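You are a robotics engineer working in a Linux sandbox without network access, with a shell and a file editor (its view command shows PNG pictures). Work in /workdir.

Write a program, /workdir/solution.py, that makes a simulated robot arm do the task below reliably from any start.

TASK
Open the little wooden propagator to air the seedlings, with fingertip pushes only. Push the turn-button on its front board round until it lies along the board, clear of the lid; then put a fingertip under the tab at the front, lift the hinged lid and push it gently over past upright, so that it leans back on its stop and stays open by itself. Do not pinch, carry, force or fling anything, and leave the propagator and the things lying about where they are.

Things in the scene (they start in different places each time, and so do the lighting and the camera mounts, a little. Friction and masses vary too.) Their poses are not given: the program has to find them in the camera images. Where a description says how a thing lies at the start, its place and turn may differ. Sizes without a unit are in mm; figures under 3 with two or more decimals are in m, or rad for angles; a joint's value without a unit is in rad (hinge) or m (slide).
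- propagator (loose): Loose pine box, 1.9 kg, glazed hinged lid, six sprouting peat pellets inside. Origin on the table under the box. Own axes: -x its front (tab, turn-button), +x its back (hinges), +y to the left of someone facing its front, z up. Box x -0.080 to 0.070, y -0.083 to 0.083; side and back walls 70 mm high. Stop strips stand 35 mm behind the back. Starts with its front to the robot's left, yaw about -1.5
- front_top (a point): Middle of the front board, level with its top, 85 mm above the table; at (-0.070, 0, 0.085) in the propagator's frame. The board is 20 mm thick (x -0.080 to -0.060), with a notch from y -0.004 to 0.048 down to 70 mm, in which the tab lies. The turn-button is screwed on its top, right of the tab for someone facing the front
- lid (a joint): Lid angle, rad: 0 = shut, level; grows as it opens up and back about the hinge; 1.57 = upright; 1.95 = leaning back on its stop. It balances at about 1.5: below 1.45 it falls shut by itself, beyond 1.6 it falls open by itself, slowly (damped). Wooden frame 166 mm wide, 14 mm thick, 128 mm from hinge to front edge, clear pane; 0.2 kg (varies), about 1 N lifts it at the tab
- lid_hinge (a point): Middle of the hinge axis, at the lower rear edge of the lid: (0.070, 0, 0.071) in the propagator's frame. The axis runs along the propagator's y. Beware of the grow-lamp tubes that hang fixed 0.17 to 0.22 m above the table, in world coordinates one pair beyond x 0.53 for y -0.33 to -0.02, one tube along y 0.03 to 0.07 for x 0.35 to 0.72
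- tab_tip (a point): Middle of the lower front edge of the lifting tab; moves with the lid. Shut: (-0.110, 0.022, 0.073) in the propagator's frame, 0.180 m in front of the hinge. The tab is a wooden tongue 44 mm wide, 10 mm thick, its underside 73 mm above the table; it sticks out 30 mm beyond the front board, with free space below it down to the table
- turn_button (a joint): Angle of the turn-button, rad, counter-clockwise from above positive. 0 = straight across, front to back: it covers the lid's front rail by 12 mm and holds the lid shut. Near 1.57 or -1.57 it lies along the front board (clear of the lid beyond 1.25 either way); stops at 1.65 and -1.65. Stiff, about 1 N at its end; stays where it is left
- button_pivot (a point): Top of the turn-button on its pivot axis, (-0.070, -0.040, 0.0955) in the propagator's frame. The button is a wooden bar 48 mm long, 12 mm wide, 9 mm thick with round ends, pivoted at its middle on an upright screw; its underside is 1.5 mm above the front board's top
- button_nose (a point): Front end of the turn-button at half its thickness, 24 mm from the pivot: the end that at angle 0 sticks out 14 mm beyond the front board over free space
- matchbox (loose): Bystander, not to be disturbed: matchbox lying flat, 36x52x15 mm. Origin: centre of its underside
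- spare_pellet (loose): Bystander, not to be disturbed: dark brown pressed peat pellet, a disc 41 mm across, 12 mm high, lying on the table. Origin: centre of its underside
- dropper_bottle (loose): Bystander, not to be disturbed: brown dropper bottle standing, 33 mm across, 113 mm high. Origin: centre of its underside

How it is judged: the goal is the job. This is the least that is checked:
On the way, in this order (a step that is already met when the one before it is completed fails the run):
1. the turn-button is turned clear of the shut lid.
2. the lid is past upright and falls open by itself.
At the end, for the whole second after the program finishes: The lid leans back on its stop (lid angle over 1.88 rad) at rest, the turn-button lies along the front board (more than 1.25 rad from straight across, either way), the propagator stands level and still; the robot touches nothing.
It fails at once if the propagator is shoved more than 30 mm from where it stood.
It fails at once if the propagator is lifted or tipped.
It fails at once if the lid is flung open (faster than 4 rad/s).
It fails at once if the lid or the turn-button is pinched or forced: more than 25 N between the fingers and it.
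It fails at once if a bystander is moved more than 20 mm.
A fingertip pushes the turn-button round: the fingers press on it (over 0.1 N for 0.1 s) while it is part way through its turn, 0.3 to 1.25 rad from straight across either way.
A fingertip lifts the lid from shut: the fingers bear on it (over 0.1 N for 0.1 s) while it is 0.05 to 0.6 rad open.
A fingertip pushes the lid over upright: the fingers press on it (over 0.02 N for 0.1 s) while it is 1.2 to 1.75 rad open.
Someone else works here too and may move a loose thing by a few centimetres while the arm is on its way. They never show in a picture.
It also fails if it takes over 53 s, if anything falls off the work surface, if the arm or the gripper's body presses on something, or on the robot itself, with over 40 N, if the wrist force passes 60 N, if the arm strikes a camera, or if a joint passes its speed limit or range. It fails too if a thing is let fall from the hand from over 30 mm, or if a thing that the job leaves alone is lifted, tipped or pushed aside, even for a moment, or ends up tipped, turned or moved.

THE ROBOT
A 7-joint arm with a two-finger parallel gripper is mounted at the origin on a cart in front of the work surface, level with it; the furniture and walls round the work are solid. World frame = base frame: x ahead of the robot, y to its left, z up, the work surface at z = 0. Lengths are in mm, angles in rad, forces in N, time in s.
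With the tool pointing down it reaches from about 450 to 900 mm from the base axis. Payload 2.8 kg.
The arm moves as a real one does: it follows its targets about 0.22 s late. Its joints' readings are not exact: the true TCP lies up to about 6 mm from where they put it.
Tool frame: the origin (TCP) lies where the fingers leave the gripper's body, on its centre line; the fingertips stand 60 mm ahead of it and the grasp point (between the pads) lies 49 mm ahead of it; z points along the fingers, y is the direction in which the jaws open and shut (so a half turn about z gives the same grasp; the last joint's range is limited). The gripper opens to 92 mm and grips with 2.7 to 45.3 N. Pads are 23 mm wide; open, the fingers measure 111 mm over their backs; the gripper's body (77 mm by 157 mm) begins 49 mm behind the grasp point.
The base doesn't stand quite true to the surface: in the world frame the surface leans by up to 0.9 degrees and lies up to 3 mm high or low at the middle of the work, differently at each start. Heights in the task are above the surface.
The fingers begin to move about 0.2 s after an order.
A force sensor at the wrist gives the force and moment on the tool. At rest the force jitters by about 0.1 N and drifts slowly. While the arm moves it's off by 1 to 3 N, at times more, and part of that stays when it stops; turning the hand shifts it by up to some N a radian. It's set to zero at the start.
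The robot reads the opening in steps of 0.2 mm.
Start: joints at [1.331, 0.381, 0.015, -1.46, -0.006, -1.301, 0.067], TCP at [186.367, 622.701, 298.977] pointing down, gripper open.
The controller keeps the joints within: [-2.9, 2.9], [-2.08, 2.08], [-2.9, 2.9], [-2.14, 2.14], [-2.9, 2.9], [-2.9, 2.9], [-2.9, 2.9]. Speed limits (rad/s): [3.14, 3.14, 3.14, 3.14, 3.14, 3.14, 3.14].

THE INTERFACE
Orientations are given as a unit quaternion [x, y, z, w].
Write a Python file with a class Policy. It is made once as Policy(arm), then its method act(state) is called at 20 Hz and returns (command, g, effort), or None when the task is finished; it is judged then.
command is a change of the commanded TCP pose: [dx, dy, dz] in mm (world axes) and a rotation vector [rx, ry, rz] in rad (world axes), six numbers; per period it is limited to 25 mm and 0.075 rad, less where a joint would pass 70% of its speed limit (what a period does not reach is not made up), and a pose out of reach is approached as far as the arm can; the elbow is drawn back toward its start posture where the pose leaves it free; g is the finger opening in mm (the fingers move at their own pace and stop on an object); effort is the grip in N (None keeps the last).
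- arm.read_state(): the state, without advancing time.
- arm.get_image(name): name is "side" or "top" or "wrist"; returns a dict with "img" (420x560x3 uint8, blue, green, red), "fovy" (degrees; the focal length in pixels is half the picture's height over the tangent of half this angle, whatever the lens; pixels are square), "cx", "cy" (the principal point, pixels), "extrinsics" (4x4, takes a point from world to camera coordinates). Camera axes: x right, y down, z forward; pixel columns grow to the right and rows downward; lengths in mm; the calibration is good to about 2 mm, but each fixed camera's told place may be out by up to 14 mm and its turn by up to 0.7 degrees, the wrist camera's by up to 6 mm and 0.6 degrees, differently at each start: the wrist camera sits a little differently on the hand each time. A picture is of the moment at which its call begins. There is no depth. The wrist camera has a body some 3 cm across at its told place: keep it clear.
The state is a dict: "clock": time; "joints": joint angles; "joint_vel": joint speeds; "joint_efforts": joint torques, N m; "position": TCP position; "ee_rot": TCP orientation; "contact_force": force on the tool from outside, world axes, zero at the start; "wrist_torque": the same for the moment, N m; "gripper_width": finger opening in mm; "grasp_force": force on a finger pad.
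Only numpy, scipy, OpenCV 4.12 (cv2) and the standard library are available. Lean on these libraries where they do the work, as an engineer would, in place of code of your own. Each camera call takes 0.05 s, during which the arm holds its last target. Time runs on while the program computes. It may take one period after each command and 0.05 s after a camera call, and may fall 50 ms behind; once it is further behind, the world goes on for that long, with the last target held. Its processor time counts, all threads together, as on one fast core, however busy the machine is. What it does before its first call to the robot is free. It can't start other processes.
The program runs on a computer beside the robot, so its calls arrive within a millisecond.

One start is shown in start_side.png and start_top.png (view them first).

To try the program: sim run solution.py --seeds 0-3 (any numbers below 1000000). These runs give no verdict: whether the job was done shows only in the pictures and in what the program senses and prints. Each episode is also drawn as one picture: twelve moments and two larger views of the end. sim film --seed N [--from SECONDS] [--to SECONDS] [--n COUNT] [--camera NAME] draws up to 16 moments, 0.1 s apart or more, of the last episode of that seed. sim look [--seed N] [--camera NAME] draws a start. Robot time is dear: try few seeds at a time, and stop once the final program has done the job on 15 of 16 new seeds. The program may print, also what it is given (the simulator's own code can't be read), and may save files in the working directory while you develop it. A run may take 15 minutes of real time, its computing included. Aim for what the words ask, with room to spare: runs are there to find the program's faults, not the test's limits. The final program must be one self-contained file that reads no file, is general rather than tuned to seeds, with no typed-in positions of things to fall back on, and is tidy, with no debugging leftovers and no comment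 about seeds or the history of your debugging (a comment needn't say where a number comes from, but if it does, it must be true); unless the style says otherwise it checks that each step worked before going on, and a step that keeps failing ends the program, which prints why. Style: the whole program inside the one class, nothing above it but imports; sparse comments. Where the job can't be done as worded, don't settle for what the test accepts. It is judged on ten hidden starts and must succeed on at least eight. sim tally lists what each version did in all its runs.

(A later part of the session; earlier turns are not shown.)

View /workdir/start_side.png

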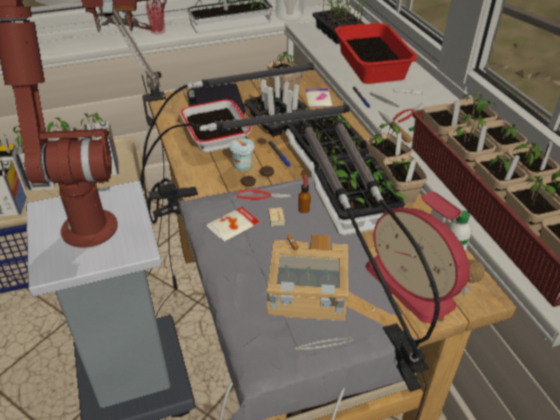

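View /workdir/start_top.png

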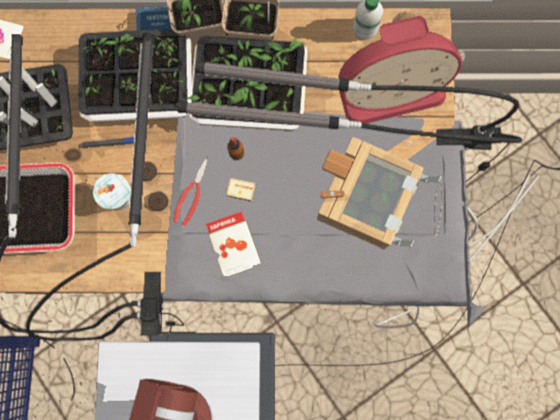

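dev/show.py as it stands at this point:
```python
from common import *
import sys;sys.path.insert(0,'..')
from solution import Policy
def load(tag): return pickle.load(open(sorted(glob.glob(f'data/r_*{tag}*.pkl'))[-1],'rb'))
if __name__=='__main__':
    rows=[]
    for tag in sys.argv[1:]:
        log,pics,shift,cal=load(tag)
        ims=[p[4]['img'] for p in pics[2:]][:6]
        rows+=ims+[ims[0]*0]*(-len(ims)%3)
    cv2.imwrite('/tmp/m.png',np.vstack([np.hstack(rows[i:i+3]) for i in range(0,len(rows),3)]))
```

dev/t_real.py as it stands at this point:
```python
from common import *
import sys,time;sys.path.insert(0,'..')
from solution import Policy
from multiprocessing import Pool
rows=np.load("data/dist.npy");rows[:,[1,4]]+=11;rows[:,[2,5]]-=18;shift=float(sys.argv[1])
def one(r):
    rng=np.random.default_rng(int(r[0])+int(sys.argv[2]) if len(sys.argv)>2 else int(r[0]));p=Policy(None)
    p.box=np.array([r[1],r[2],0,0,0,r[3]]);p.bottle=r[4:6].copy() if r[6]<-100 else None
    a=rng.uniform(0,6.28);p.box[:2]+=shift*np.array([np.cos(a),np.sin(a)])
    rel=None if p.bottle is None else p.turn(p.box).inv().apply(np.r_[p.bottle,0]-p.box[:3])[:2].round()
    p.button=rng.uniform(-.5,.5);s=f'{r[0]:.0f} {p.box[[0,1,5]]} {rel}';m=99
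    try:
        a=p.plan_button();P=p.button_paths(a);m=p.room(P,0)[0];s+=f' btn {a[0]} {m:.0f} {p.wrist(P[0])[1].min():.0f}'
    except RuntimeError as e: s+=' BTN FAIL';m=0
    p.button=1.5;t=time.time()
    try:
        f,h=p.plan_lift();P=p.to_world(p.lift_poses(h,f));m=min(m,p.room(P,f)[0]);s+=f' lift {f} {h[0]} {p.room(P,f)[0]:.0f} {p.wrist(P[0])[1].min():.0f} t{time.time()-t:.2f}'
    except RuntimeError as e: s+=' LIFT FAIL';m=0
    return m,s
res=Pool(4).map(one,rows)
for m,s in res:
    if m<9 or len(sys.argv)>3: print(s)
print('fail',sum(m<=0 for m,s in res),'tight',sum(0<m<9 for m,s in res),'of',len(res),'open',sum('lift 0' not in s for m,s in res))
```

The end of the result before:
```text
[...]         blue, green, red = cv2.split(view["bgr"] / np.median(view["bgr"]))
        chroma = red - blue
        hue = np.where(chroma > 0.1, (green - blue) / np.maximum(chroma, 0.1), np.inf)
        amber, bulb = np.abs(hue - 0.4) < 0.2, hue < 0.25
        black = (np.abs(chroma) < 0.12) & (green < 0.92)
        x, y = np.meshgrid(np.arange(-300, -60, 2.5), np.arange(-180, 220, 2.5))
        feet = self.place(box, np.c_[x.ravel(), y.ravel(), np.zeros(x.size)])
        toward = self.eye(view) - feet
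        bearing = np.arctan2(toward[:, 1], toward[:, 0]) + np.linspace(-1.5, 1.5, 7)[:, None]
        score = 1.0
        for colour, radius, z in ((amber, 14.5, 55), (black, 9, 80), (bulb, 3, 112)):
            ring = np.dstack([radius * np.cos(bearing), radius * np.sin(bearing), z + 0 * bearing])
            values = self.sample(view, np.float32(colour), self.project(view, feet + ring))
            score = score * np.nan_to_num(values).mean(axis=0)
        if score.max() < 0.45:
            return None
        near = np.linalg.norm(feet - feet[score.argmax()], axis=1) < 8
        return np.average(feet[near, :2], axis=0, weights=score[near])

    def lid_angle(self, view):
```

```bash
cd /workdir/dev; cat > t_hid.py <<'E'
from show import *
from multiprocessing import Pool
from scipy.spatial.transform import Rotation
class A:
    def get_image(s,n): return s.v
rows=np.load("data/dist.npy");rows[:,[1,4]]+=11;rows[:,[2,5]]-=18
t,i,st,pose,sh,v0,b,bo=pickle.load(open('views.pkl','rb'))[0]
def T(p,pose): M=np.eye(4);M[:3,:3]=p.turn(pose).as_matrix();M[:3,3]=pose[:3];return M
def one(a):
    r,k=a;rng=np.random.default_rng(int(r[0])*10+k)
    if r[6]>=-100: return None
    a=A();p=Policy(a);p.state=st;p.pose=pose;a.v=v0;v=p.picture('wrist')
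    p.box=np.array([r[1],r[2],0,0,0,r[3]]);bot=r[4:6].copy()
    if k: t=rng.uniform(0,6.28);(bot if k==1 else p.box[:2])[:]+=30*np.array([np.cos(t),np.sin(t)])
    v['E']=v['E']@T(p,pose)@np.linalg.inv(T(p,p.survey_pose()));m=p.mask_lamp(v,0)
    foot=np.r_[bot,0];to=p.eye(v)-foot;be=np.arctan2(to[1],to[0])+np.linspace(-1.5,1.5,7);sc=1
    for rad,z in((14.5,55),(9,80),(3,112)): sc*=np.nan_to_num(p.sample(m,np.ones((420,560)),p.project(v,foot+np.c_[rad*np.cos(be),rad*np.sin(be),z+0*be]))).mean()
    rel=p.turn(p.box).inv().apply(foot-p.box[:3])[:2].round()
    if sc>.55 and -300<rel[0]<-60 and -180<rel[1]<220: return 'seen'
    try:
        p.button=0.;P=p.button_paths(p.plan_button());p.button=1.5;f,h=p.plan_lift();Q=p.to_world(p.lift_poses(h,f));p.bottle=bot;p.SCENERY=[]
        return (r[0],k,rel,round(sc,2),round(min(p.room(P,0)[0],p.room(Q,f)[0])))
    except RuntimeError: return (r[0],k,rel,sc,-99)
res=Pool(4).map(one,[(r,k) for r in rows for k in range(3)])
print(res.count(None),res.count('seen'),len(res))
for x in res:
    if isinstance(x,tuple) and x[-1]<12: print(x)
E
OMP_NUM_THREADS=1 python3 t_hid.py
```

```text
0 271 378
(np.float64(15.0), 0, array([-289.,  -32.]), np.float64(0.017492711370262388), -99)
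(np.float64(15.0), 2, array([-260.,  -26.]), np.float64(0.0), -99)
(np.float64(66.0), 2, array([-295.,  -15.]), np.float64(0.24489795918367344), -99)
(np.float64(73.0), 0, array([-159.,  207.]), np.float64(0.0), 10)
(np.float64(73.0), 1, array([-189.,  204.]), np.float64(0.0), 10)
(np.float64(75.0), 1, array([-248.,   45.]), np.float64(0.08), 11)
(np.float64(93.0), 2, array([-316.,    2.]), np.float64(0.0), -99)
(np.float64(103.0), 2, array([-283.,   36.]), np.float64(0.41), 2)
(np.float64(112.0), 1, array([-291.,   -2.]), np.float64(0.17), 8)
```

```bash
cd /workdir; sim run solution.py --seeds 400-405 | grep -v -e drawn -e printed; sim tally | tail -1
```

```text
seed 400: ran (33.12 s, 0.33 s of it while the program computed)
  peaks (forces smoothed over 0.04 s; joint_speed as a share of its limit): {'wrist_N': 1.99, 'joint_speed': 0.54}
    Done: the lid leans on its stop.
seed 401: ran (35.88 s, 0.57 s of it while the program computed)
  peaks (forces smoothed over 0.04 s; joint_speed as a share of its limit): {'wrist_N': 1.73, 'joint_speed': 0.51}
    Done: the lid leans on its stop.
seed 402: ran (35.83 s, 0.48 s of it while the program computed)
  peaks (forces smoothed over 0.04 s; joint_speed as a share of its limit): {'wrist_N': 1.96, 'joint_speed': 0.52}
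    Done: the lid leans on its stop.
seed 403: ran (35.53 s, 0.42 s of it while the program computed)
  peaks (forces smoothed over 0.04 s; joint_speed as a share of its limit): {'wrist_N': 2.13, 'joint_speed': 0.51}
    Done: the lid leans on its stop.
seed 404: ran (35.88 s, 0.48 s of it while the program computed)
  peaks (forces smoothed over 0.04 s; joint_speed as a share of its limit): {'wrist_N': 2.69, 'joint_speed': 0.52}
    Done: the lid leans on its stop.
seed 405: ran (35.78 s, 0.42 s of it while the program computed)
  peaks (forces smoothed over 0.04 s; joint_speed as a share of its limit): {'wrist_N': 3.58, 'joint_speed': 0.52}
    Done: the lid leans on its stop.
6 run
version 14, solution.py as it stands: 6 runs, on seeds 400-405; peak wrist force 4 N, highest fall 0 mm, largest shift of a thing to be left alone 0 mm
```

```bash
cd /workdir; sim run solution.py --seeds 406-410 | grep -v -e drawn -e printed; sim tally | tail -1
```

```text
seed 406: ran (35.08 s, 0.53 s of it while the program computed)
  peaks (forces smoothed over 0.04 s; joint_speed as a share of its limit): {'wrist_N': 1.53, 'joint_speed': 0.55}
    Done: the lid leans on its stop.
seed 407: ran (35.13 s, 0.57 s of it while the program computed)
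  peaks (forces smoothed over 0.04 s; joint_speed as a share of its limit): {'wrist_N': 3.99, 'joint_speed': 0.42}
    Done: the lid leans on its stop.
seed 408: ran (35.89 s, 0.54 s of it while the program computed)
  peaks (forces smoothed over 0.04 s; joint_speed as a share of its limit): {'wrist_N': 3.01, 'joint_speed': 0.53}
    Done: the lid leans on its stop.
seed 409: ran (35.28 s, 0.38 s of it while the program computed)
  peaks (forces smoothed over 0.04 s; joint_speed as a share of its limit): {'wrist_N': 2.76, 'joint_speed': 0.53}
    Done: the lid leans on its stop.
seed 410: ran (54.08 s, 0.38 s of it while the program computed)
  peaks (forces smoothed over 0.04 s; joint_speed as a share of its limit): {'wrist_N': 6.25, 'joint_speed': 0.42}
    Done: the lid leans on its stop.
5 run
version 14, solution.py as it stands: 11 runs, on seeds 400-410; peak wrist force 6 N, highest fall 0 mm, largest shift of a thing to be left alone 2 mm
```

```bash
cd /workdir; python3 dev/mk.py; sim run dev/dbg.py --seeds 410 | grep -v -e printed; cd dev; python3 show.py $(ls -t data | head -1 | sed 's/r_//;s/.pkl//')
```

View /tmp/m.png

```text
seed 410: ran (35.38 s, 0.47 s of it while the program computed)
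  peaks (forces smoothed over 0.04 s; joint_speed as a share of its limit): {'wrist_N': 6.08, 'joint_speed': 0.41}
    5.5 shift [1.   6.15 3.05]
    6.1 fit [ 424.6  -381.29    5.56    0.01   -0.     -1.91] [-0.4   1.21  5.56  0.01 -0.   -0.01]
    6.1 button -0.09
    6.1 bottle [-272.77   22.56   -8.4 ]
    6.1 btn [[ 0.17 -0.    0.  ]] [20.78] 21.0
    9.3 fit [ 420.25 -380.76    4.75    0.      0.01   -1.9 ] [-4.35  0.54 -0.82 -0.01  0.01  0.  ]
    9.3 button -0.09
    10.6 move 20 4 True maxF 1.4 q [-0.21  0.19 -0.36 -2.08  0.15 -0.73  1.24] err 3.1
    12.9 move 18 6 True maxF 3.6 q [-0.23  0.26 -0.33 -2.    0.18 -0.74  1.24] err 1.7
    14.9 fit [ 420.67 -380.84    4.33   -0.      0.     -1.91] [ 0.43 -0.08 -0.42 -0.   -0.01 -0.  ]
    14.9 button 1.57
    18.1 fit [ 424.14 -382.28    5.48    0.     -0.     -1.91] [ 0.96  1.06  5.48  0.   -0.   -0.01]
    18.1 button 1.55
    18.1 bottle [-274.02   22.54   -6.71]
    18.1 lift (0, array([[-101.  ,    0.  ,   73.  ,   -1.  ,    0.  ,    0.  ,    0.36,    0.  ,    0.  ]])) [12.93] 13.0
    21.6 fit [ 420.47 -380.81    5.     -0.      0.     -1.91] [ 0.25  1.02  0.75  0.01 -0.    0.  ]
    21.6 bottle None
    24.2 move 30 4 True maxF 1.0 q [-0.25  0.29 -0.28 -2.13  0.36 -0.4   1.1 ] err 2.2
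    29.9 move 58 6.5 True maxF 5.9 q [-0.69  0.22 -0.23 -1.75  0.31 -0.89  0.84] err 2.1
    33.5 lid 1.9400000000000004
    34.0 lid 1.9400000000000004
    Done: the lid leans on its stop.
    tag 1799224084105
seed 410 drawn, picture: /workdir/pics/film_46_410.png
1 run
```

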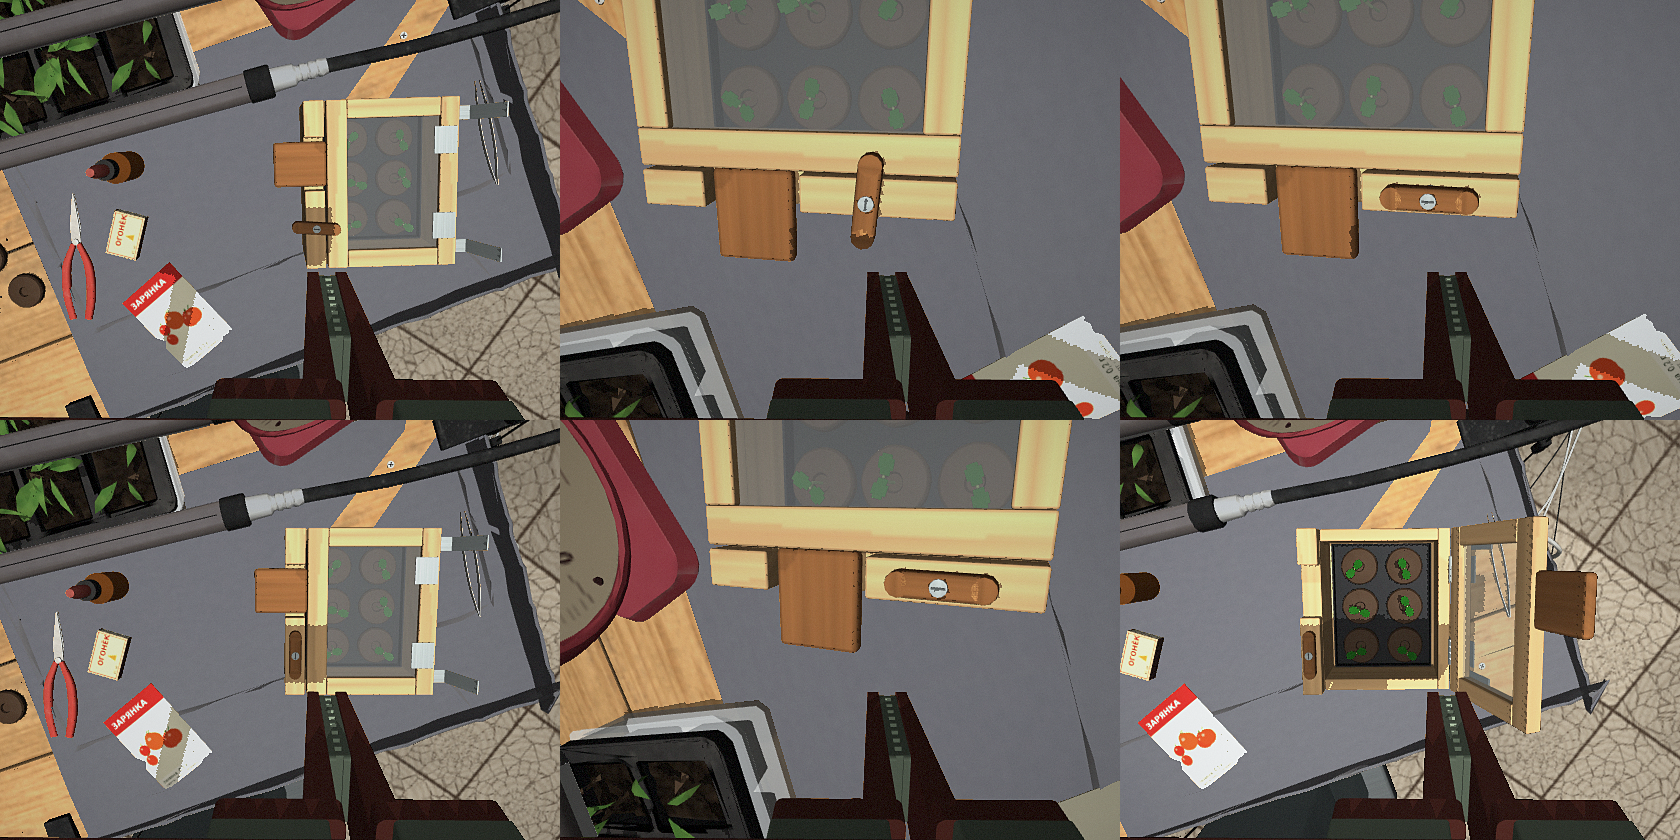

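```bash
cd /workdir/dev; cat > t_f.py <<'E'
from show import *
tag=sys.argv[1];t0,t1=map(float,sys.argv[2:4])
log,pics,shift,cal=load(tag)
p=Policy(None);box=pics[-1][3];R=p.turn(box).inv();f0=None
for st,pose in log[::2]:
    if t0<st['clock']<t1:
        p.state=st
        if f0 is None: f0=st['contact_force'];T0=st['wrist_torque']
        q=R.apply(p.fingertip()-box[:3]);d=q-p.HINGE
        print('%.2f'%st['clock'],q.round(1),'ang %.2f r %.0f'%(np.arctan2(d[2],-d[0]),np.hypot(d[0],d[2])),'F',R.apply(st['contact_force']-f0).round(1),'T',R.apply(st['wrist_torque']-T0).round(2))
E
python3 t_f.py 084105 24.2 30.4; cd ..; sim tally | tail -2;  sim film --seed 410 --from 24.3 --to 30.3 --n 16 --camera wrist
```

```bash
cd /workdir; cp pics/$(ls -t pics | grep part | head -1) /tmp/p.png; ls -t pics | grep 410
```

View /tmp/p.png

```text
24.27 [-112.7    0.9   36.4] ang -0.19 r 186 F [0. 0. 0.] T [0. 0. 0.]
24.38 [-112.7    1.3   35.5] ang -0.19 r 186 F [-0.1  0.1  0.2] T [-0.01  0.   -0.01]
24.48 [-112.7    1.5   35.1] ang -0.19 r 186 F [-0.2  0.1  0.1] T [-0.01 -0.   -0.02]
24.57 [-112.7    1.6   35. ] ang -0.19 r 186 F [-0.1  0.1  0.1] T [ 0.01 -0.   -0.  ]
24.68 [-112.7    1.7   35.1] ang -0.19 r 186 F [-0.2 -0.   0.1] T [ 0.01 -0.01  0.  ]
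24.77 [-112.7    1.8   35.2] ang -0.19 r 186 F [-0.2 -0.1  0.1] T [-0.    0.01 -0.01]
24.88 [-113.1    1.5   35.6] ang -0.19 r 186 F [-0.2  0.2  0.1] T [-0.01 -0.01 -0.01]
24.98 [-112.8    1.4   37.5] ang -0.18 r 186 F [ 0.3 -0.   0. ] T [-0.01 -0.01 -0.01]
25.07 [-112.6    1.4   40.3] ang -0.17 r 185 F [-0.1  0.1  0. ] T [-0.01 -0.   -0.01]
25.18 [-112.6    1.5   43.5] ang -0.15 r 185 F [ 0.1 -0.1 -0. ] T [ 0.   -0.02 -0.02]
25.27 [-112.6    1.5   47. ] ang -0.13 r 184 F [ 0.1  0.2 -0.4] T [-0.1   0.   -0.01]
25.38 [-112.6    0.8   50.5] ang -0.11 r 184 F [-0.1 -0.7 -0.9] T [-0.18  0.01 -0.  ]
25.48 [-112.4    0.8   54.8] ang -0.09 r 183 F [-0.2 -1.  -0.5] T [-0.2   0.03 -0.01]
25.57 [-112.1    0.8   59.6] ang -0.06 r 182 F [-0.4 -1.2 -0.6] T [-0.23  0.02 -0.  ]
25.68 [-111.5    0.8   64.8] ang -0.03 r 182 F [-0.6 -1.1 -1. ] T [-0.28  0.06 -0.02]
25.77 [-110.7    0.8   70.4] ang -0.00 r 181 F [-0.5 -1.5 -1.3] T [-0.31  0.08 -0.  ]
25.88 [-109.7    0.8   76.3] ang 0.03 r 180 F [-0.8 -1.9 -1.1] T [-0.36  0.06 -0.01]
25.98 [-108.5    0.8   82.4] ang 0.06 r 179 F [-1.1 -1.9 -0.7] T [-0.38  0.06 -0.01]
26.07 [-106.8    0.7   88.8] ang 0.10 r 178 F [-0.7 -2.4 -0.7] T [-0.41  0.08  0.  ]
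26.18 [-104.9    0.7   95.5] ang 0.14 r 177 F [-0.1 -2.1 -0.6] T [-0.46  0.08  0.01]
26.27 [-102.6    0.7  102.3] ang 0.18 r 175 F [-1.5 -2.4 -1. ] T [-0.47  0.06  0.01]
26.38 [-100.     0.6  109.3] ang 0.22 r 174 F [-0.8 -2.8 -1. ] T [-0.5   0.06 -0.02]
26.48 [-96.9   0.6 116.3] ang 0.27 r 173 F [-1.  -2.8 -0.9] T [-0.48  0.07 -0.01]
26.57 [-93.4   0.6 123.5] ang 0.31 r 172 F [-0.6 -2.8 -1. ] T [-0.48  0.06 -0.01]
26.68 [-89.5   0.6 130.5] ang 0.36 r 170 F [-0.3 -3.2 -1.1] T [-0.5   0.07 -0.02]
26.77 [-85.1   0.5 137.5] ang 0.41 r 169 F [-0.8 -3.4 -0.8] T [-0.52  0.09  0.  ]
26.88 [-80.4   0.5 144.4] ang 0.45 r 167 F [-0.4 -3.  -0.7] T [-0.52  0.08  0.01]
26.98 [-75.3   0.5 151.2] ang 0.50 r 166 F [-0.4 -2.9 -1.1] T [-0.55  0.04 -0.02]
27.07 [-69.8   0.4 157.7] ang 0.55 r 164 F [-0.4 -3.1 -1.1] T [-0.58  0.05 -0.03]
27.18 [-63.9   0.4 164. ] ang 0.61 r 163 F [-0.2 -3.5 -1. ] T [-0.58  0.04 -0.01]
27.27 [-57.7   0.3 170. ] ang 0.66 r 162 F [-0.7 -3.6 -1. ] T [-0.62  0.05 -0.03]
27.38 [-51.3   0.3 175.7] ang 0.71 r 160 F [-0.3 -3.9 -1. ] T [-0.65 -0.   -0.05]
27.48 [-44.6   0.3 181.1] ang 0.77 r 159 F [ 0.2 -3.9 -1.2] T [-0.64  0.   -0.06]
27.57 [-37.4   0.3 186.2] ang 0.82 r 158 F [-0.4 -3.7 -1.2] T [-0.64  0.01 -0.04]
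27.68 [-29.3   0.2 191.5] ang 0.88 r 156 F [ 0.  -2.9 -2. ] T [-0.55 -0.02 -0.06]
27.77 [-21.4   0.2 196.7] ang 0.94 r 155 F [ 0.6 -2.5 -2.1] T [-0.47 -0.05 -0.07]
27.88 [-14.3   0.3 200.5] ang 0.99 r 154 F [ 0.3 -2.5 -1.5] T [-0.54 -0.02 -0.05]
27.98 [ -7.3   0.3 203.3] ang 1.04 r 153 F [-0.8 -3.4 -0.9] T [-0.66  0.02 -0.03]
28.07 [  1.    0.4 206.3] ang 1.10 r 152 F [-0.7 -4.3  0.4] T [-0.66  0.08 -0.02]
28.18 [  8.5   0.7 208.6] ang 1.15 r 151 F [-0.8 -5.9  0.6] T [-0.89  0.09 -0.02]
28.27 [ 15.8   2.1 210.8] ang 1.20 r 150 F [-0.6 -2.5 -1.1] T [-0.44  0.03 -0.03]
28.38 [ 18.9   7.5 214. ] ang 1.23 r 152 F [-2.2  1.1  0.2] T [0.12 0.18 0.06]
28.48 [ 24.6   8.6 215.1] ang 1.27 r 151 F [-0.2  0.3  0.7] T [0.03 0.03 0.02]
28.57 [ 32.9   8.2 215.7] ang 1.32 r 149 F [-0.9  0.2  0.3] T [0.01 0.01 0.01]
28.68 [ 40.6   8.  216.1] ang 1.37 r 148 F [-0.   0.7  0.4] T [0.   0.02 0.01]
28.77 [ 47.8   8.1 216.2] ang 1.42 r 147 F [-0.3  0.3  0.1] T [-0.    0.01 -0.01]
28.88 [ 54.3   8.4 216.3] ang 1.46 r 146 F [-0.  -0.1  0.1] T [-0.03 -0.   -0.02]
28.98 [ 60.3   9.  216.3] ang 1.50 r 146 F [-0.1  0.5  0. ] T [-0.   -0.   -0.01]
29.07 [ 65.8   9.6 216.2] ang 1.54 r 145 F [-0.1 -0.   0.5] T [-0. -0. -0.]
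29.18 [ 70.7  10.3 215.8] ang 1.58 r 145 F [-0.3 -0.2  0.2] T [-0.03  0.01 -0.  ]
29.27 [ 75.2  10.9 215.4] ang 1.61 r 145 F [-0.2  0.7  0.3] T [-0.01 -0.02 -0.  ]
29.38 [ 79.3  11.3 214.9] ang 1.64 r 144 F [-0.3  0.   0.2] T [ 0.01 -0.   -0.02]
29.48 [ 82.9  11.6 214.3] ang 1.66 r 144 F [-0.4 -0.1  0.3] T [-0.02 -0.01 -0.01]
29.57 [ 86.   11.8 213.8] ang 1.68 r 144 F [-0.2  0.2  0.4] T [-0.   -0.01 -0.03]
29.68 [ 88.6  12.  213.3] ang 1.70 r 144 F [0.1 0.1 0.2] T [-0.02  0.   -0.01]
29.77 [ 90.5  12.2 213. ] ang 1.71 r 143 F [-0.1  0.   0.1] T [-0.01  0.   -0.03]
29.88 [ 92.   12.3 212.7] ang 1.72 r 143 F [-0.1 -0.2  0. ] T [-0.01  0.   -0.01]
29.98 [ 93.   12.3 212.4] ang 1.73 r 143 F [-0.2 -0.1 -0.1] T [-0.02 -0.01 -0.02]
30.07 [ 93.6  12.5 212.1] ang 1.74 r 143 F [-0.2 -0.  -0.1] T [ 0.    0.   -0.01]
30.18 [ 93.9  12.7 211.8] ang 1.74 r 143 F [-0.2 -0.1  0. ] T [-0.01  0.   -0.02]
30.27 [ 94.3  13.2 212.1] ang 1.74 r 143 F [-0.   0.1 -0.2] T [-0.   -0.01 -0.01]
30.38 [ 93.6  13.  213.1] ang 1.74 r 144 F [ 0.1  0.2 -0. ] T [ 0.01 -0.02 -0.01]
version 14, solution.py as it stands: 11 runs, on seeds 400-410; peak wrist force 6 N, highest fall 0 mm, largest shift of a thing to be left alone 2 mm
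version 15, dev/dbg.py: 1 runs, on seeds 410; peak wrist force 6 N, highest fall 0 mm, largest shift of a thing to be left alone 1 mm
picture: /workdir/pics/part_5_410.png
```

```text
part_5_410.png
film_46_410.png
film_45_410.png
```

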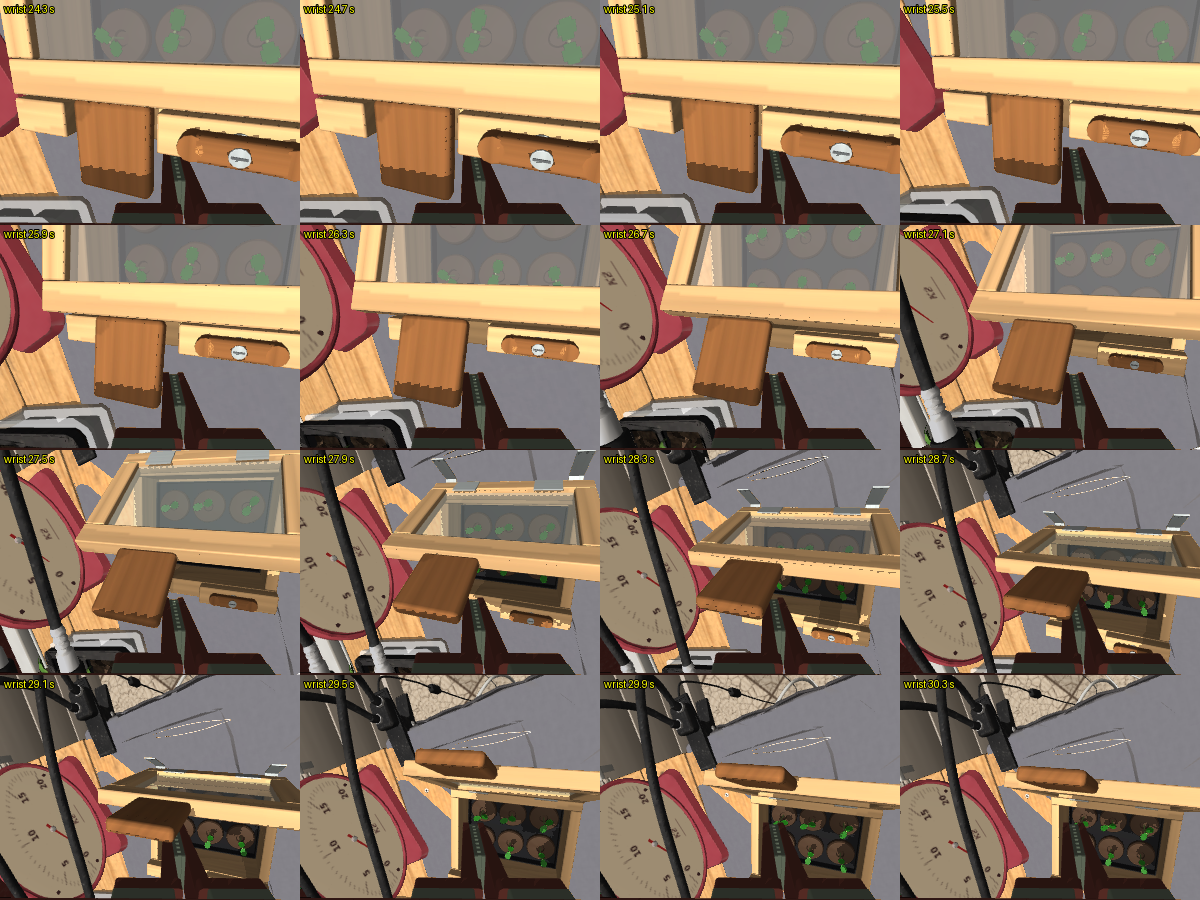

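```bash
cd /workdir/dev; cat > t_f2.py <<'E'
from show import *
np.set_printoptions(precision=1,suppress=True,linewidth=220)
for f in sorted(glob.glob('data/r_*')):
    log,pics,shift,cal=pickle.load(open(f,'rb'))
    if len(pics)<8: continue
    p=Policy(None);box=pics[-1][3];R=p.turn(box).inv();Q=[]
    for st,pose in log:
        if pose is None: continue
        p.state=st;Q.append(np.r_[st['clock'],R.apply(p.fingertip()-box[:3]),R.apply(st['contact_force']),R.apply(p.turn(pose).apply([0,0,1])),pose[5]-box[5],st['gripper_width'],R.apply(pose[:3]-box[:3])])
    Q=np.array(Q);late=np.flatnonzero((Q[:,0]>Q[-1,0]-14));k=late[Q[late,3].argmin()]
    if Q[k,3]>80: continue
    e=k+115;f0=Q[k-2:k+3,4:7].mean(0);F=Q[k:e,4:7]-f0
    print(f[-10:-4],'axis',[round(x,2) for x in Q[k,7:11].tolist()],'w',round(Q[k,11]),'at',Q[k,1:4],'max %.1f'%np.linalg.norm(F,axis=1).max())
    print('    Fy',F[:110,1].reshape(-1,5).mean(1));print('    Fxz',np.hypot(*F[:110][:,[0,2]].reshape(-1,5,2).mean(1).T))
E
python3 t_f2.py | sed 's/np.float64//g'; OMP_NUM_THREADS=1 python3 t_real.py 0 0 all > /tmp/plans.txt; tail -1 /tmp/plans.txt; grep -v "1\. *0\. .*xx" /tmp/plans.txt | grep -v "lift.*\[-110\. " 
```

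```text
002343 axis [-0.46, 0.12, 0.88, 0.0] w 92 at [-111.4  -30.2   42.1] max 2.0
    Fy [ 0.   0.1 -0.1 -0.3 -0.4 -0.8 -0.5 -0.1 -0.2 -0.3 -0.4 -0.4 -0.9 -0.7 -0.4  0.2  0.2  0.3  0.3 -0.  -0.3 -0.1]
    Fxz [0.  0.2 0.4 1.1 1.5 1.4 1.4 1.4 1.3 1.7 1.5 1.4 1.1 0.8 0.7 1.  1.  0.5 0.3 0.2 0.3 0.2]
002366 axis [-0.45, 0.45, 0.77, 0.0] w 0 at [-109.6   14.9   38.1] max 3.5
    Fy [-0.   0.1  0.1 -0.1 -0.9 -1.4 -2.  -0.6 -0.4 -0.3 -0.3 -0.2  0.  -0.1 -0.  -0.2  0.5  0.2 -0.2 -0.2  0.   0.1]
    Fxz [0.1 0.2 0.2 1.5 1.4 1.6 2.2 1.3 1.2 1.2 1.2 1.2 1.1 0.4 1.1 0.5 0.6 0.5 0.3 0.1 0.1 0.2]
160740 axis [-0.35, 0.23, 0.91, -1.18] w 0 at [-112.    24.6   33. ] max 5.3
    Fy [ 0.1 -0.3  0.  -0.4 -0.4 -0.2 -0.4  0.1  0.5  0.9  0.8  0.4 -0.5 -0.4 -0.1 -0.2 -0.2 -0.1  0.  -0.1  0.1 -0.2]
    Fxz [0.1 0.4 0.9 1.9 3.1 3.8 5.  4.6 3.6 1.7 1.  1.3 0.9 0.6 0.4 0.2 0.4 0.5 0.1 0.3 0.2 0.3]
160844 axis [-0.35, -0.11, 0.93, 2.36] w 0 at [-114.6   16.3   33.3] max 2.7
    Fy [ 0.  -0.1  0.  -0.6 -1.1 -0.9 -0.7 -1.7 -1.  -0.4 -0.3 -0.5 -0.5 -0.5 -0.1 -0.3 -0.2 -0.3 -0.3 -0.2 -0.2  0. ]
    Fxz [0.1 0.2 1.1 1.9 1.9 1.9 2.  1.5 1.1 1.  1.  0.5 0.4 0.6 0.2 0.4 0.3 0.1 0.1 0.2 0.1 0.2]
161967 axis [0.03, -0.48, 0.88, 0.01] w 0 at [-113.2    4.8   39.1] max 3.6
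    Fy [ 0.1 -0.1 -0.1 -1.1 -0.9 -1.  -0.7 -0.4 -0.7 -1.1 -1.8 -2.  -1.8 -2.6 -1.3 -0.   0.2 -0.1  0.  -0.3  0.2 -0.1]
    Fxz [0.  0.2 0.8 1.6 1.5 1.4 1.9 1.4 1.5 2.  1.6 1.1 1.  0.6 0.4 0.3 0.2 0.  0.1 0.1 0.1 0.3]
162235 axis [0.03, -0.45, 0.89, -0.06] w 0 at [-111.7    4.4   38.4] max 3.5
    Fy [ 0.   0.1 -0.3 -1.1 -1.7 -2.1 -1.8 -2.3 -1.2 -1.3 -1.4 -2.1 -2.7 -2.7 -0.4  0.1 -0.1  0.1  0.1  0.1  0.2  0. ]
    Fxz [0.1 0.3 0.8 1.3 1.5 1.5 1.4 1.5 1.7 1.8 1.9 1.2 1.4 1.5 0.6 0.6 0.1 0.1 0.3 0.1 0.2 0.2]
519837 axis [-0.34, 0.45, 0.83, 0.0] w 92 at [-117.4  -32.5   59.4] max 3.7
    Fy [-0.   0.  -0.3 -0.5 -0.6 -0.4 -0.9  0.2  0.5  0.  -0.1 -0.9 -0.8 -0.7 -0.  -0.2 -0.1 -0.  -0.2 -0.1 -0.  -0.2]
    Fxz [0.1 0.3 0.4 1.6 2.  3.2 3.3 2.3 1.3 1.5 1.3 0.9 0.6 1.2 0.5 0.5 0.5 0.3 0.2 0.2 0.3 0.1]
521967 axis [-0.45, 0.44, 0.78, 0.0] w 92 at [-115.5  -32.5   61.4] max 1.8
    Fy [ 0.1  0.1  0.2 -0.2 -0.5 -0.1 -0.3 -0.1  0.2  0.4 -0.3 -0.7 -0.2 -0.2  0.2  0.2  0.2 -0.   0.2  0.3 -0.  -0.2]
    Fxz [0.1 0.2 0.4 1.4 1.3 1.2 1.1 1.4 1.4 1.4 1.1 0.7 0.8 0.7 0.8 0.5 0.3 0.4 0.3 0.  0.2 0.2]
522316 axis [-0.46, 0.01, 0.89, 0.0] w 92 at [-110.2  -39.9   36.2] max 5.2
    Fy [ 0.1 -0.1 -0.  -0.3 -0.4 -1.3 -1.4 -1.4 -0.7 -0.6 -0.5 -0.7 -0.7 -0.8 -0.   0.   0.  -0.2 -0.1 -0.2  0.  -0.1]
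    Fxz [0.  0.1 0.4 1.3 1.9 4.1 4.6 2.3 1.1 1.  0.8 0.9 0.9 0.6 1.  0.8 0.4 0.4 0.2 0.2 0.2 0.2]
523698 axis [-0.36, 0.24, 0.9, -1.18] w 0 at [-112.    24.4   32.9] max 1.9
    Fy [ 0.1  0.2  0.4  0.2 -0.1 -0.2  0.2  0.2  0.3  0.4  0.1  0.1  0.   0.5  0.6  0.   0.2 -0.3  0.2 -0.1  0.3  0.1]
    Fxz [0.  0.3 0.6 1.4 1.1 1.3 1.1 1.  1.3 1.1 1.2 0.8 0.7 0.8 0.6 0.2 0.3 0.2 0.  0.3 0.1 0.2]
680083 axis [0.03, -0.59, 0.8, -0.0] w 0 at [-112.7    8.1   41.6] max 2.1
    Fy [ 0.  -0.  -0.2 -0.6 -0.8 -0.6 -0.7 -0.5 -0.7 -0.5 -1.1 -0.5 -1.4 -1.5 -0.6 -0.5 -0.1 -0.1 -0.1  0.   0.2  0.1]
    Fxz [0.  0.2 0.8 1.3 1.2 1.4 1.4 0.9 0.9 1.2 1.3 1.  0.7 0.7 0.4 0.2 0.1 0.5 0.  0.1 0.1 0.1]
703327 axis [-0.35, 0.35, 0.87, 0.0] w 92 at [-116.6  -32.7   52.3] max 1.9
    Fy [ 0.1  0.1  0.1  0.  -0.1 -0.4 -0.2  0.4  0.  -0.  -0.3 -0.9 -0.2 -0.   0.2  0.1  0.2  0.1 -0.3  0.1  0.   0. ]
    Fxz [0.1 0.2 0.5 0.9 1.6 1.4 1.4 1.3 1.3 1.1 1.4 1.  0.9 0.7 0.7 0.4 0.5 0.5 0.3 0.4 0.6 0.4]
957474 axis [-0.55, 0.43, 0.71, 0.39] w 92 at [-98.1 -28.9  72.4] max 1.8
    Fy [ 0.  -0.3 -0.2 -0.4 -0.7 -0.6 -0.5 -0.1  0.1  0.1 -0.2 -0.2  0.2 -0.   0.  -0.1 -0.3 -0.  -0.2 -0.3 -0.2 -0.1]
    Fxz [0.1 0.3 0.3 1.1 1.1 1.1 1.  1.1 1.  0.9 1.3 1.  0.8 1.  0.7 0.7 0.5 0.2 0.4 0.3 0.1 0.2]
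537411 axis [-0.0, -0.48, 0.88, -0.03] w 92 at [-111.3   50.6   64.5] max 3.5
    Fy [ 0.1  0.1  0.4 -0.1 -0.3 -0.4 -0.3 -0.4 -0.8 -1.7 -2.  -0.7 -1.3 -1.3 -1.  -0.5 -0.1 -0.1  0.   0.3  0.2  0.2]
    Fxz [0.1 0.1 0.3 0.7 1.1 1.3 1.7 2.3 1.7 2.1 2.6 1.6 1.5 1.9 1.1 0.6 0.4 0.4 0.3 0.2 0.4 0.3]
537491 axis [-0.36, 0.0, 0.93, 0.0] w 92 at [-113.2  -28.3   33.1] max 1.8
    Fy [ 0.   0.2  0.1  0.1  0.1 -0.4 -0.3  0.1  0.   0.2  0.1 -0.2 -0.7 -0.6 -0.2  0.1  0.   0.1 -0.1  0.2 -0.2  0. ]
    Fxz [0.  0.2 0.2 1.1 1.2 1.4 1.4 1.5 0.9 0.9 1.  0.7 0.7 0.5 0.8 0.5 0.3 0.3 0.2 0.1 0.1 0. ]
084105 axis [0.0, -0.35, 0.93, 0.0] w 0 at [-112.7    1.6   35. ] max 6.0
    Fy [-0.  -0.  -0.  -0.9 -1.3 -1.9 -2.4 -2.9 -3.1 -3.1 -3.4 -3.9 -3.1 -3.2 -4.7  0.2  0.4  0.1  0.  -0.  -0.  -0.2]
    Fxz [0.  0.2 0.2 1.  1.1 1.2 1.  1.4 1.2 1.3 1.1 1.1 2.  1.2 0.5 0.6 0.4 0.1 0.2 0.2 0.1 0. ]
fail 2 tight 4 of 126 open 104
3 [ 418.5  -370.5    -1.22] [-223.  191.] btn [0. 0. 0.] 22 23 lift 1 [-96.    44.    73.     1.     0.     0.    -0.48  -0.36   0.  ] 21 21 t0.88
6 [ 373.5 -370.5   -1.3] [-191.  210.] btn [-0.   0.1  0. ] 21 21 lift 1 [-101.     44.     73.      1.      0.      0.     -0.48    0.      0.  ] 22 35 t0.85
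15 [ 453.5  -408.     -1.98] [-289.  -32.] btn [ 0.17 -0.    1.57] 17 30 LIFT FAIL
19 [ 456.   -373.     -1.98] [-240.  -68.] btn [ 0.17 -0.    1.57] 19 26 LIFT FAIL
23 [ 413.5  -385.5    -2.02] [-194.  -16.] btn [ 0.17 -0.    0.  ] 19 19 lift 0 [-101.      0.     73.     -1.      0.      0.      0.36    0.      0.  ] 12 14 t0.49
24 [ 448.5  -375.5    -1.82] [-150.  -66.] btn [ 0.17 -0.    1.57] 22 22 lift 0 [-101.29    0.     73.     -1.      0.      0.      0.46    0.04    0.02] 1 11 t1.36
30 [ 438.5 -393.    -1.7] [-160.  -67.] btn [ 0.1 -0.   0. ] 22 28 lift 0 [-101.      0.     73.     -1.      0.      0.      0.36    0.      0.  ] 10 17 t0.61
36 [ 471.   -400.5    -1.42] [-207.   11.] btn [ 0.    0.   -1.57] 22 35 lift 0 [-101.      0.     73.     -1.      0.      0.      0.48    0.      0.  ] 15 20 t0.67
38 [ 431.   -355.5    -1.22] [-171.  159.] btn [0. 0. 0.] 22 23 lift 1 [-101.     44.     73.      1.      0.      0.     -0.36   -0.24    0.  ] 22 23 t1.26
41 [ 366.   -393.     -1.22] [-209.  252.] btn [-0.   0.1  0. ] 22 24 lift 0 [-101.     44.     73.      1.      0.      0.     -0.36   -0.12    0.  ] 22 27 t0.75
50 [ 466.   -408.     -1.58] [-203.  -63.] btn [ 0.    0.   -1.57] 22 29 lift 0 [-101.      0.     73.     -1.      0.      0.      0.48    0.      0.  ] 13 18 t0.60
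53 [ 423.5  -320.5    -1.14] [-127.  166.] btn [-0.   0.1  0. ] 22 22 lift 1 [-101.     44.     73.      1.      0.      0.     -0.48   -0.12    0.  ] 22 28 t0.78
56 [ 403.5  -375.5    -1.02] [-166.  230.] btn [0. 0. 0.] 21 21 lift 0 [-101.     44.     73.      1.      0.      0.     -0.36   -0.12    0.  ] 20 23 t1.18
58 [ 438.5  -393.     -1.98] [-188.  -52.] btn [ 0.17 -0.    1.57] 22 25 lift 0 [-101.17    0.     73.     -1.      0.      0.      0.58    0.03   -0.06] 2 2 t1.41
65 [ 371.  -375.5   -1.7] [-167.   33.] btn [-0.1  0.   0. ] 22 22 lift 1 [-101.      0.     73.     -1.      0.      0.      0.36    0.      3.14] 13 13 t0.67
70 [ 391.   -380.5    -1.62] [-163.   -4.] btn [0. 0. 0.] 20 20 lift 1 [-101.      0.     73.     -1.      0.      0.      0.36    0.      3.14] 15 17 t0.65
78 [ 408.5  -298.     -1.22] [-150.  183.] btn [-0.    0.17 -1.57] 21 21 lift 1 [-101.     44.     73.      1.      0.      0.     -0.48   -0.12    0.  ] 22 27 t0.87
97 [ 386.   -348.     -1.14] [-156.  231.] btn [-0.   0.1  0. ] 21 21 lift 0 [-101.     44.     73.      1.      0.      0.     -0.36   -0.12    0.  ] 22 23 t0.70
98 [ 418.5  -385.5    -2.06] [-289.  -44.] btn [ 0.1  -0.    1.57] 22 27 lift 0 [-99.44   0.    73.    -1.     0.     0.     0.45   0.02  -0.01] 8 8 t1.45
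111 [ 371.   -375.5    -1.22] [-322.  148.] btn [-0.   0.1  0. ] 22 22 lift 0 [-101.     44.     73.      1.      0.      0.     -0.36   -0.12    0.  ] 22 27 t0.72
112 [ 408.5 -323.    -2.1] [-262.   -9.] btn [0.05 0.09 0.  ] 21 21 lift 0 [-102.11    0.     73.     -1.      0.      0.      0.33    0.     -0.07] 8 8 t1.37
115 [ 386.   -350.5    -1.26] [-206.  185.] btn [-0.   0.1  0. ] 19 19 lift 1 [-101.     44.     73.      1.      0.      0.     -0.48    0.      0.  ] 22 34 t0.90
116 [ 396.   -338.     -0.98] [-103.  234.] btn [-0.   0.1  0. ] 21 21 lift 0 [-101.     44.     73.      1.      0.      0.     -0.36    0.      0.  ] 22 24 t0.60
128 [ 396.   -368.     -1.26] [-187.  177.] btn [-0.1  0.   0. ] 21 21 lift 1 [-101.     44.     73.      1.      0.      0.     -0.48   -0.12    0.  ] 22 31 t0.84
fail 2 tight 4 of 126 open 104
```

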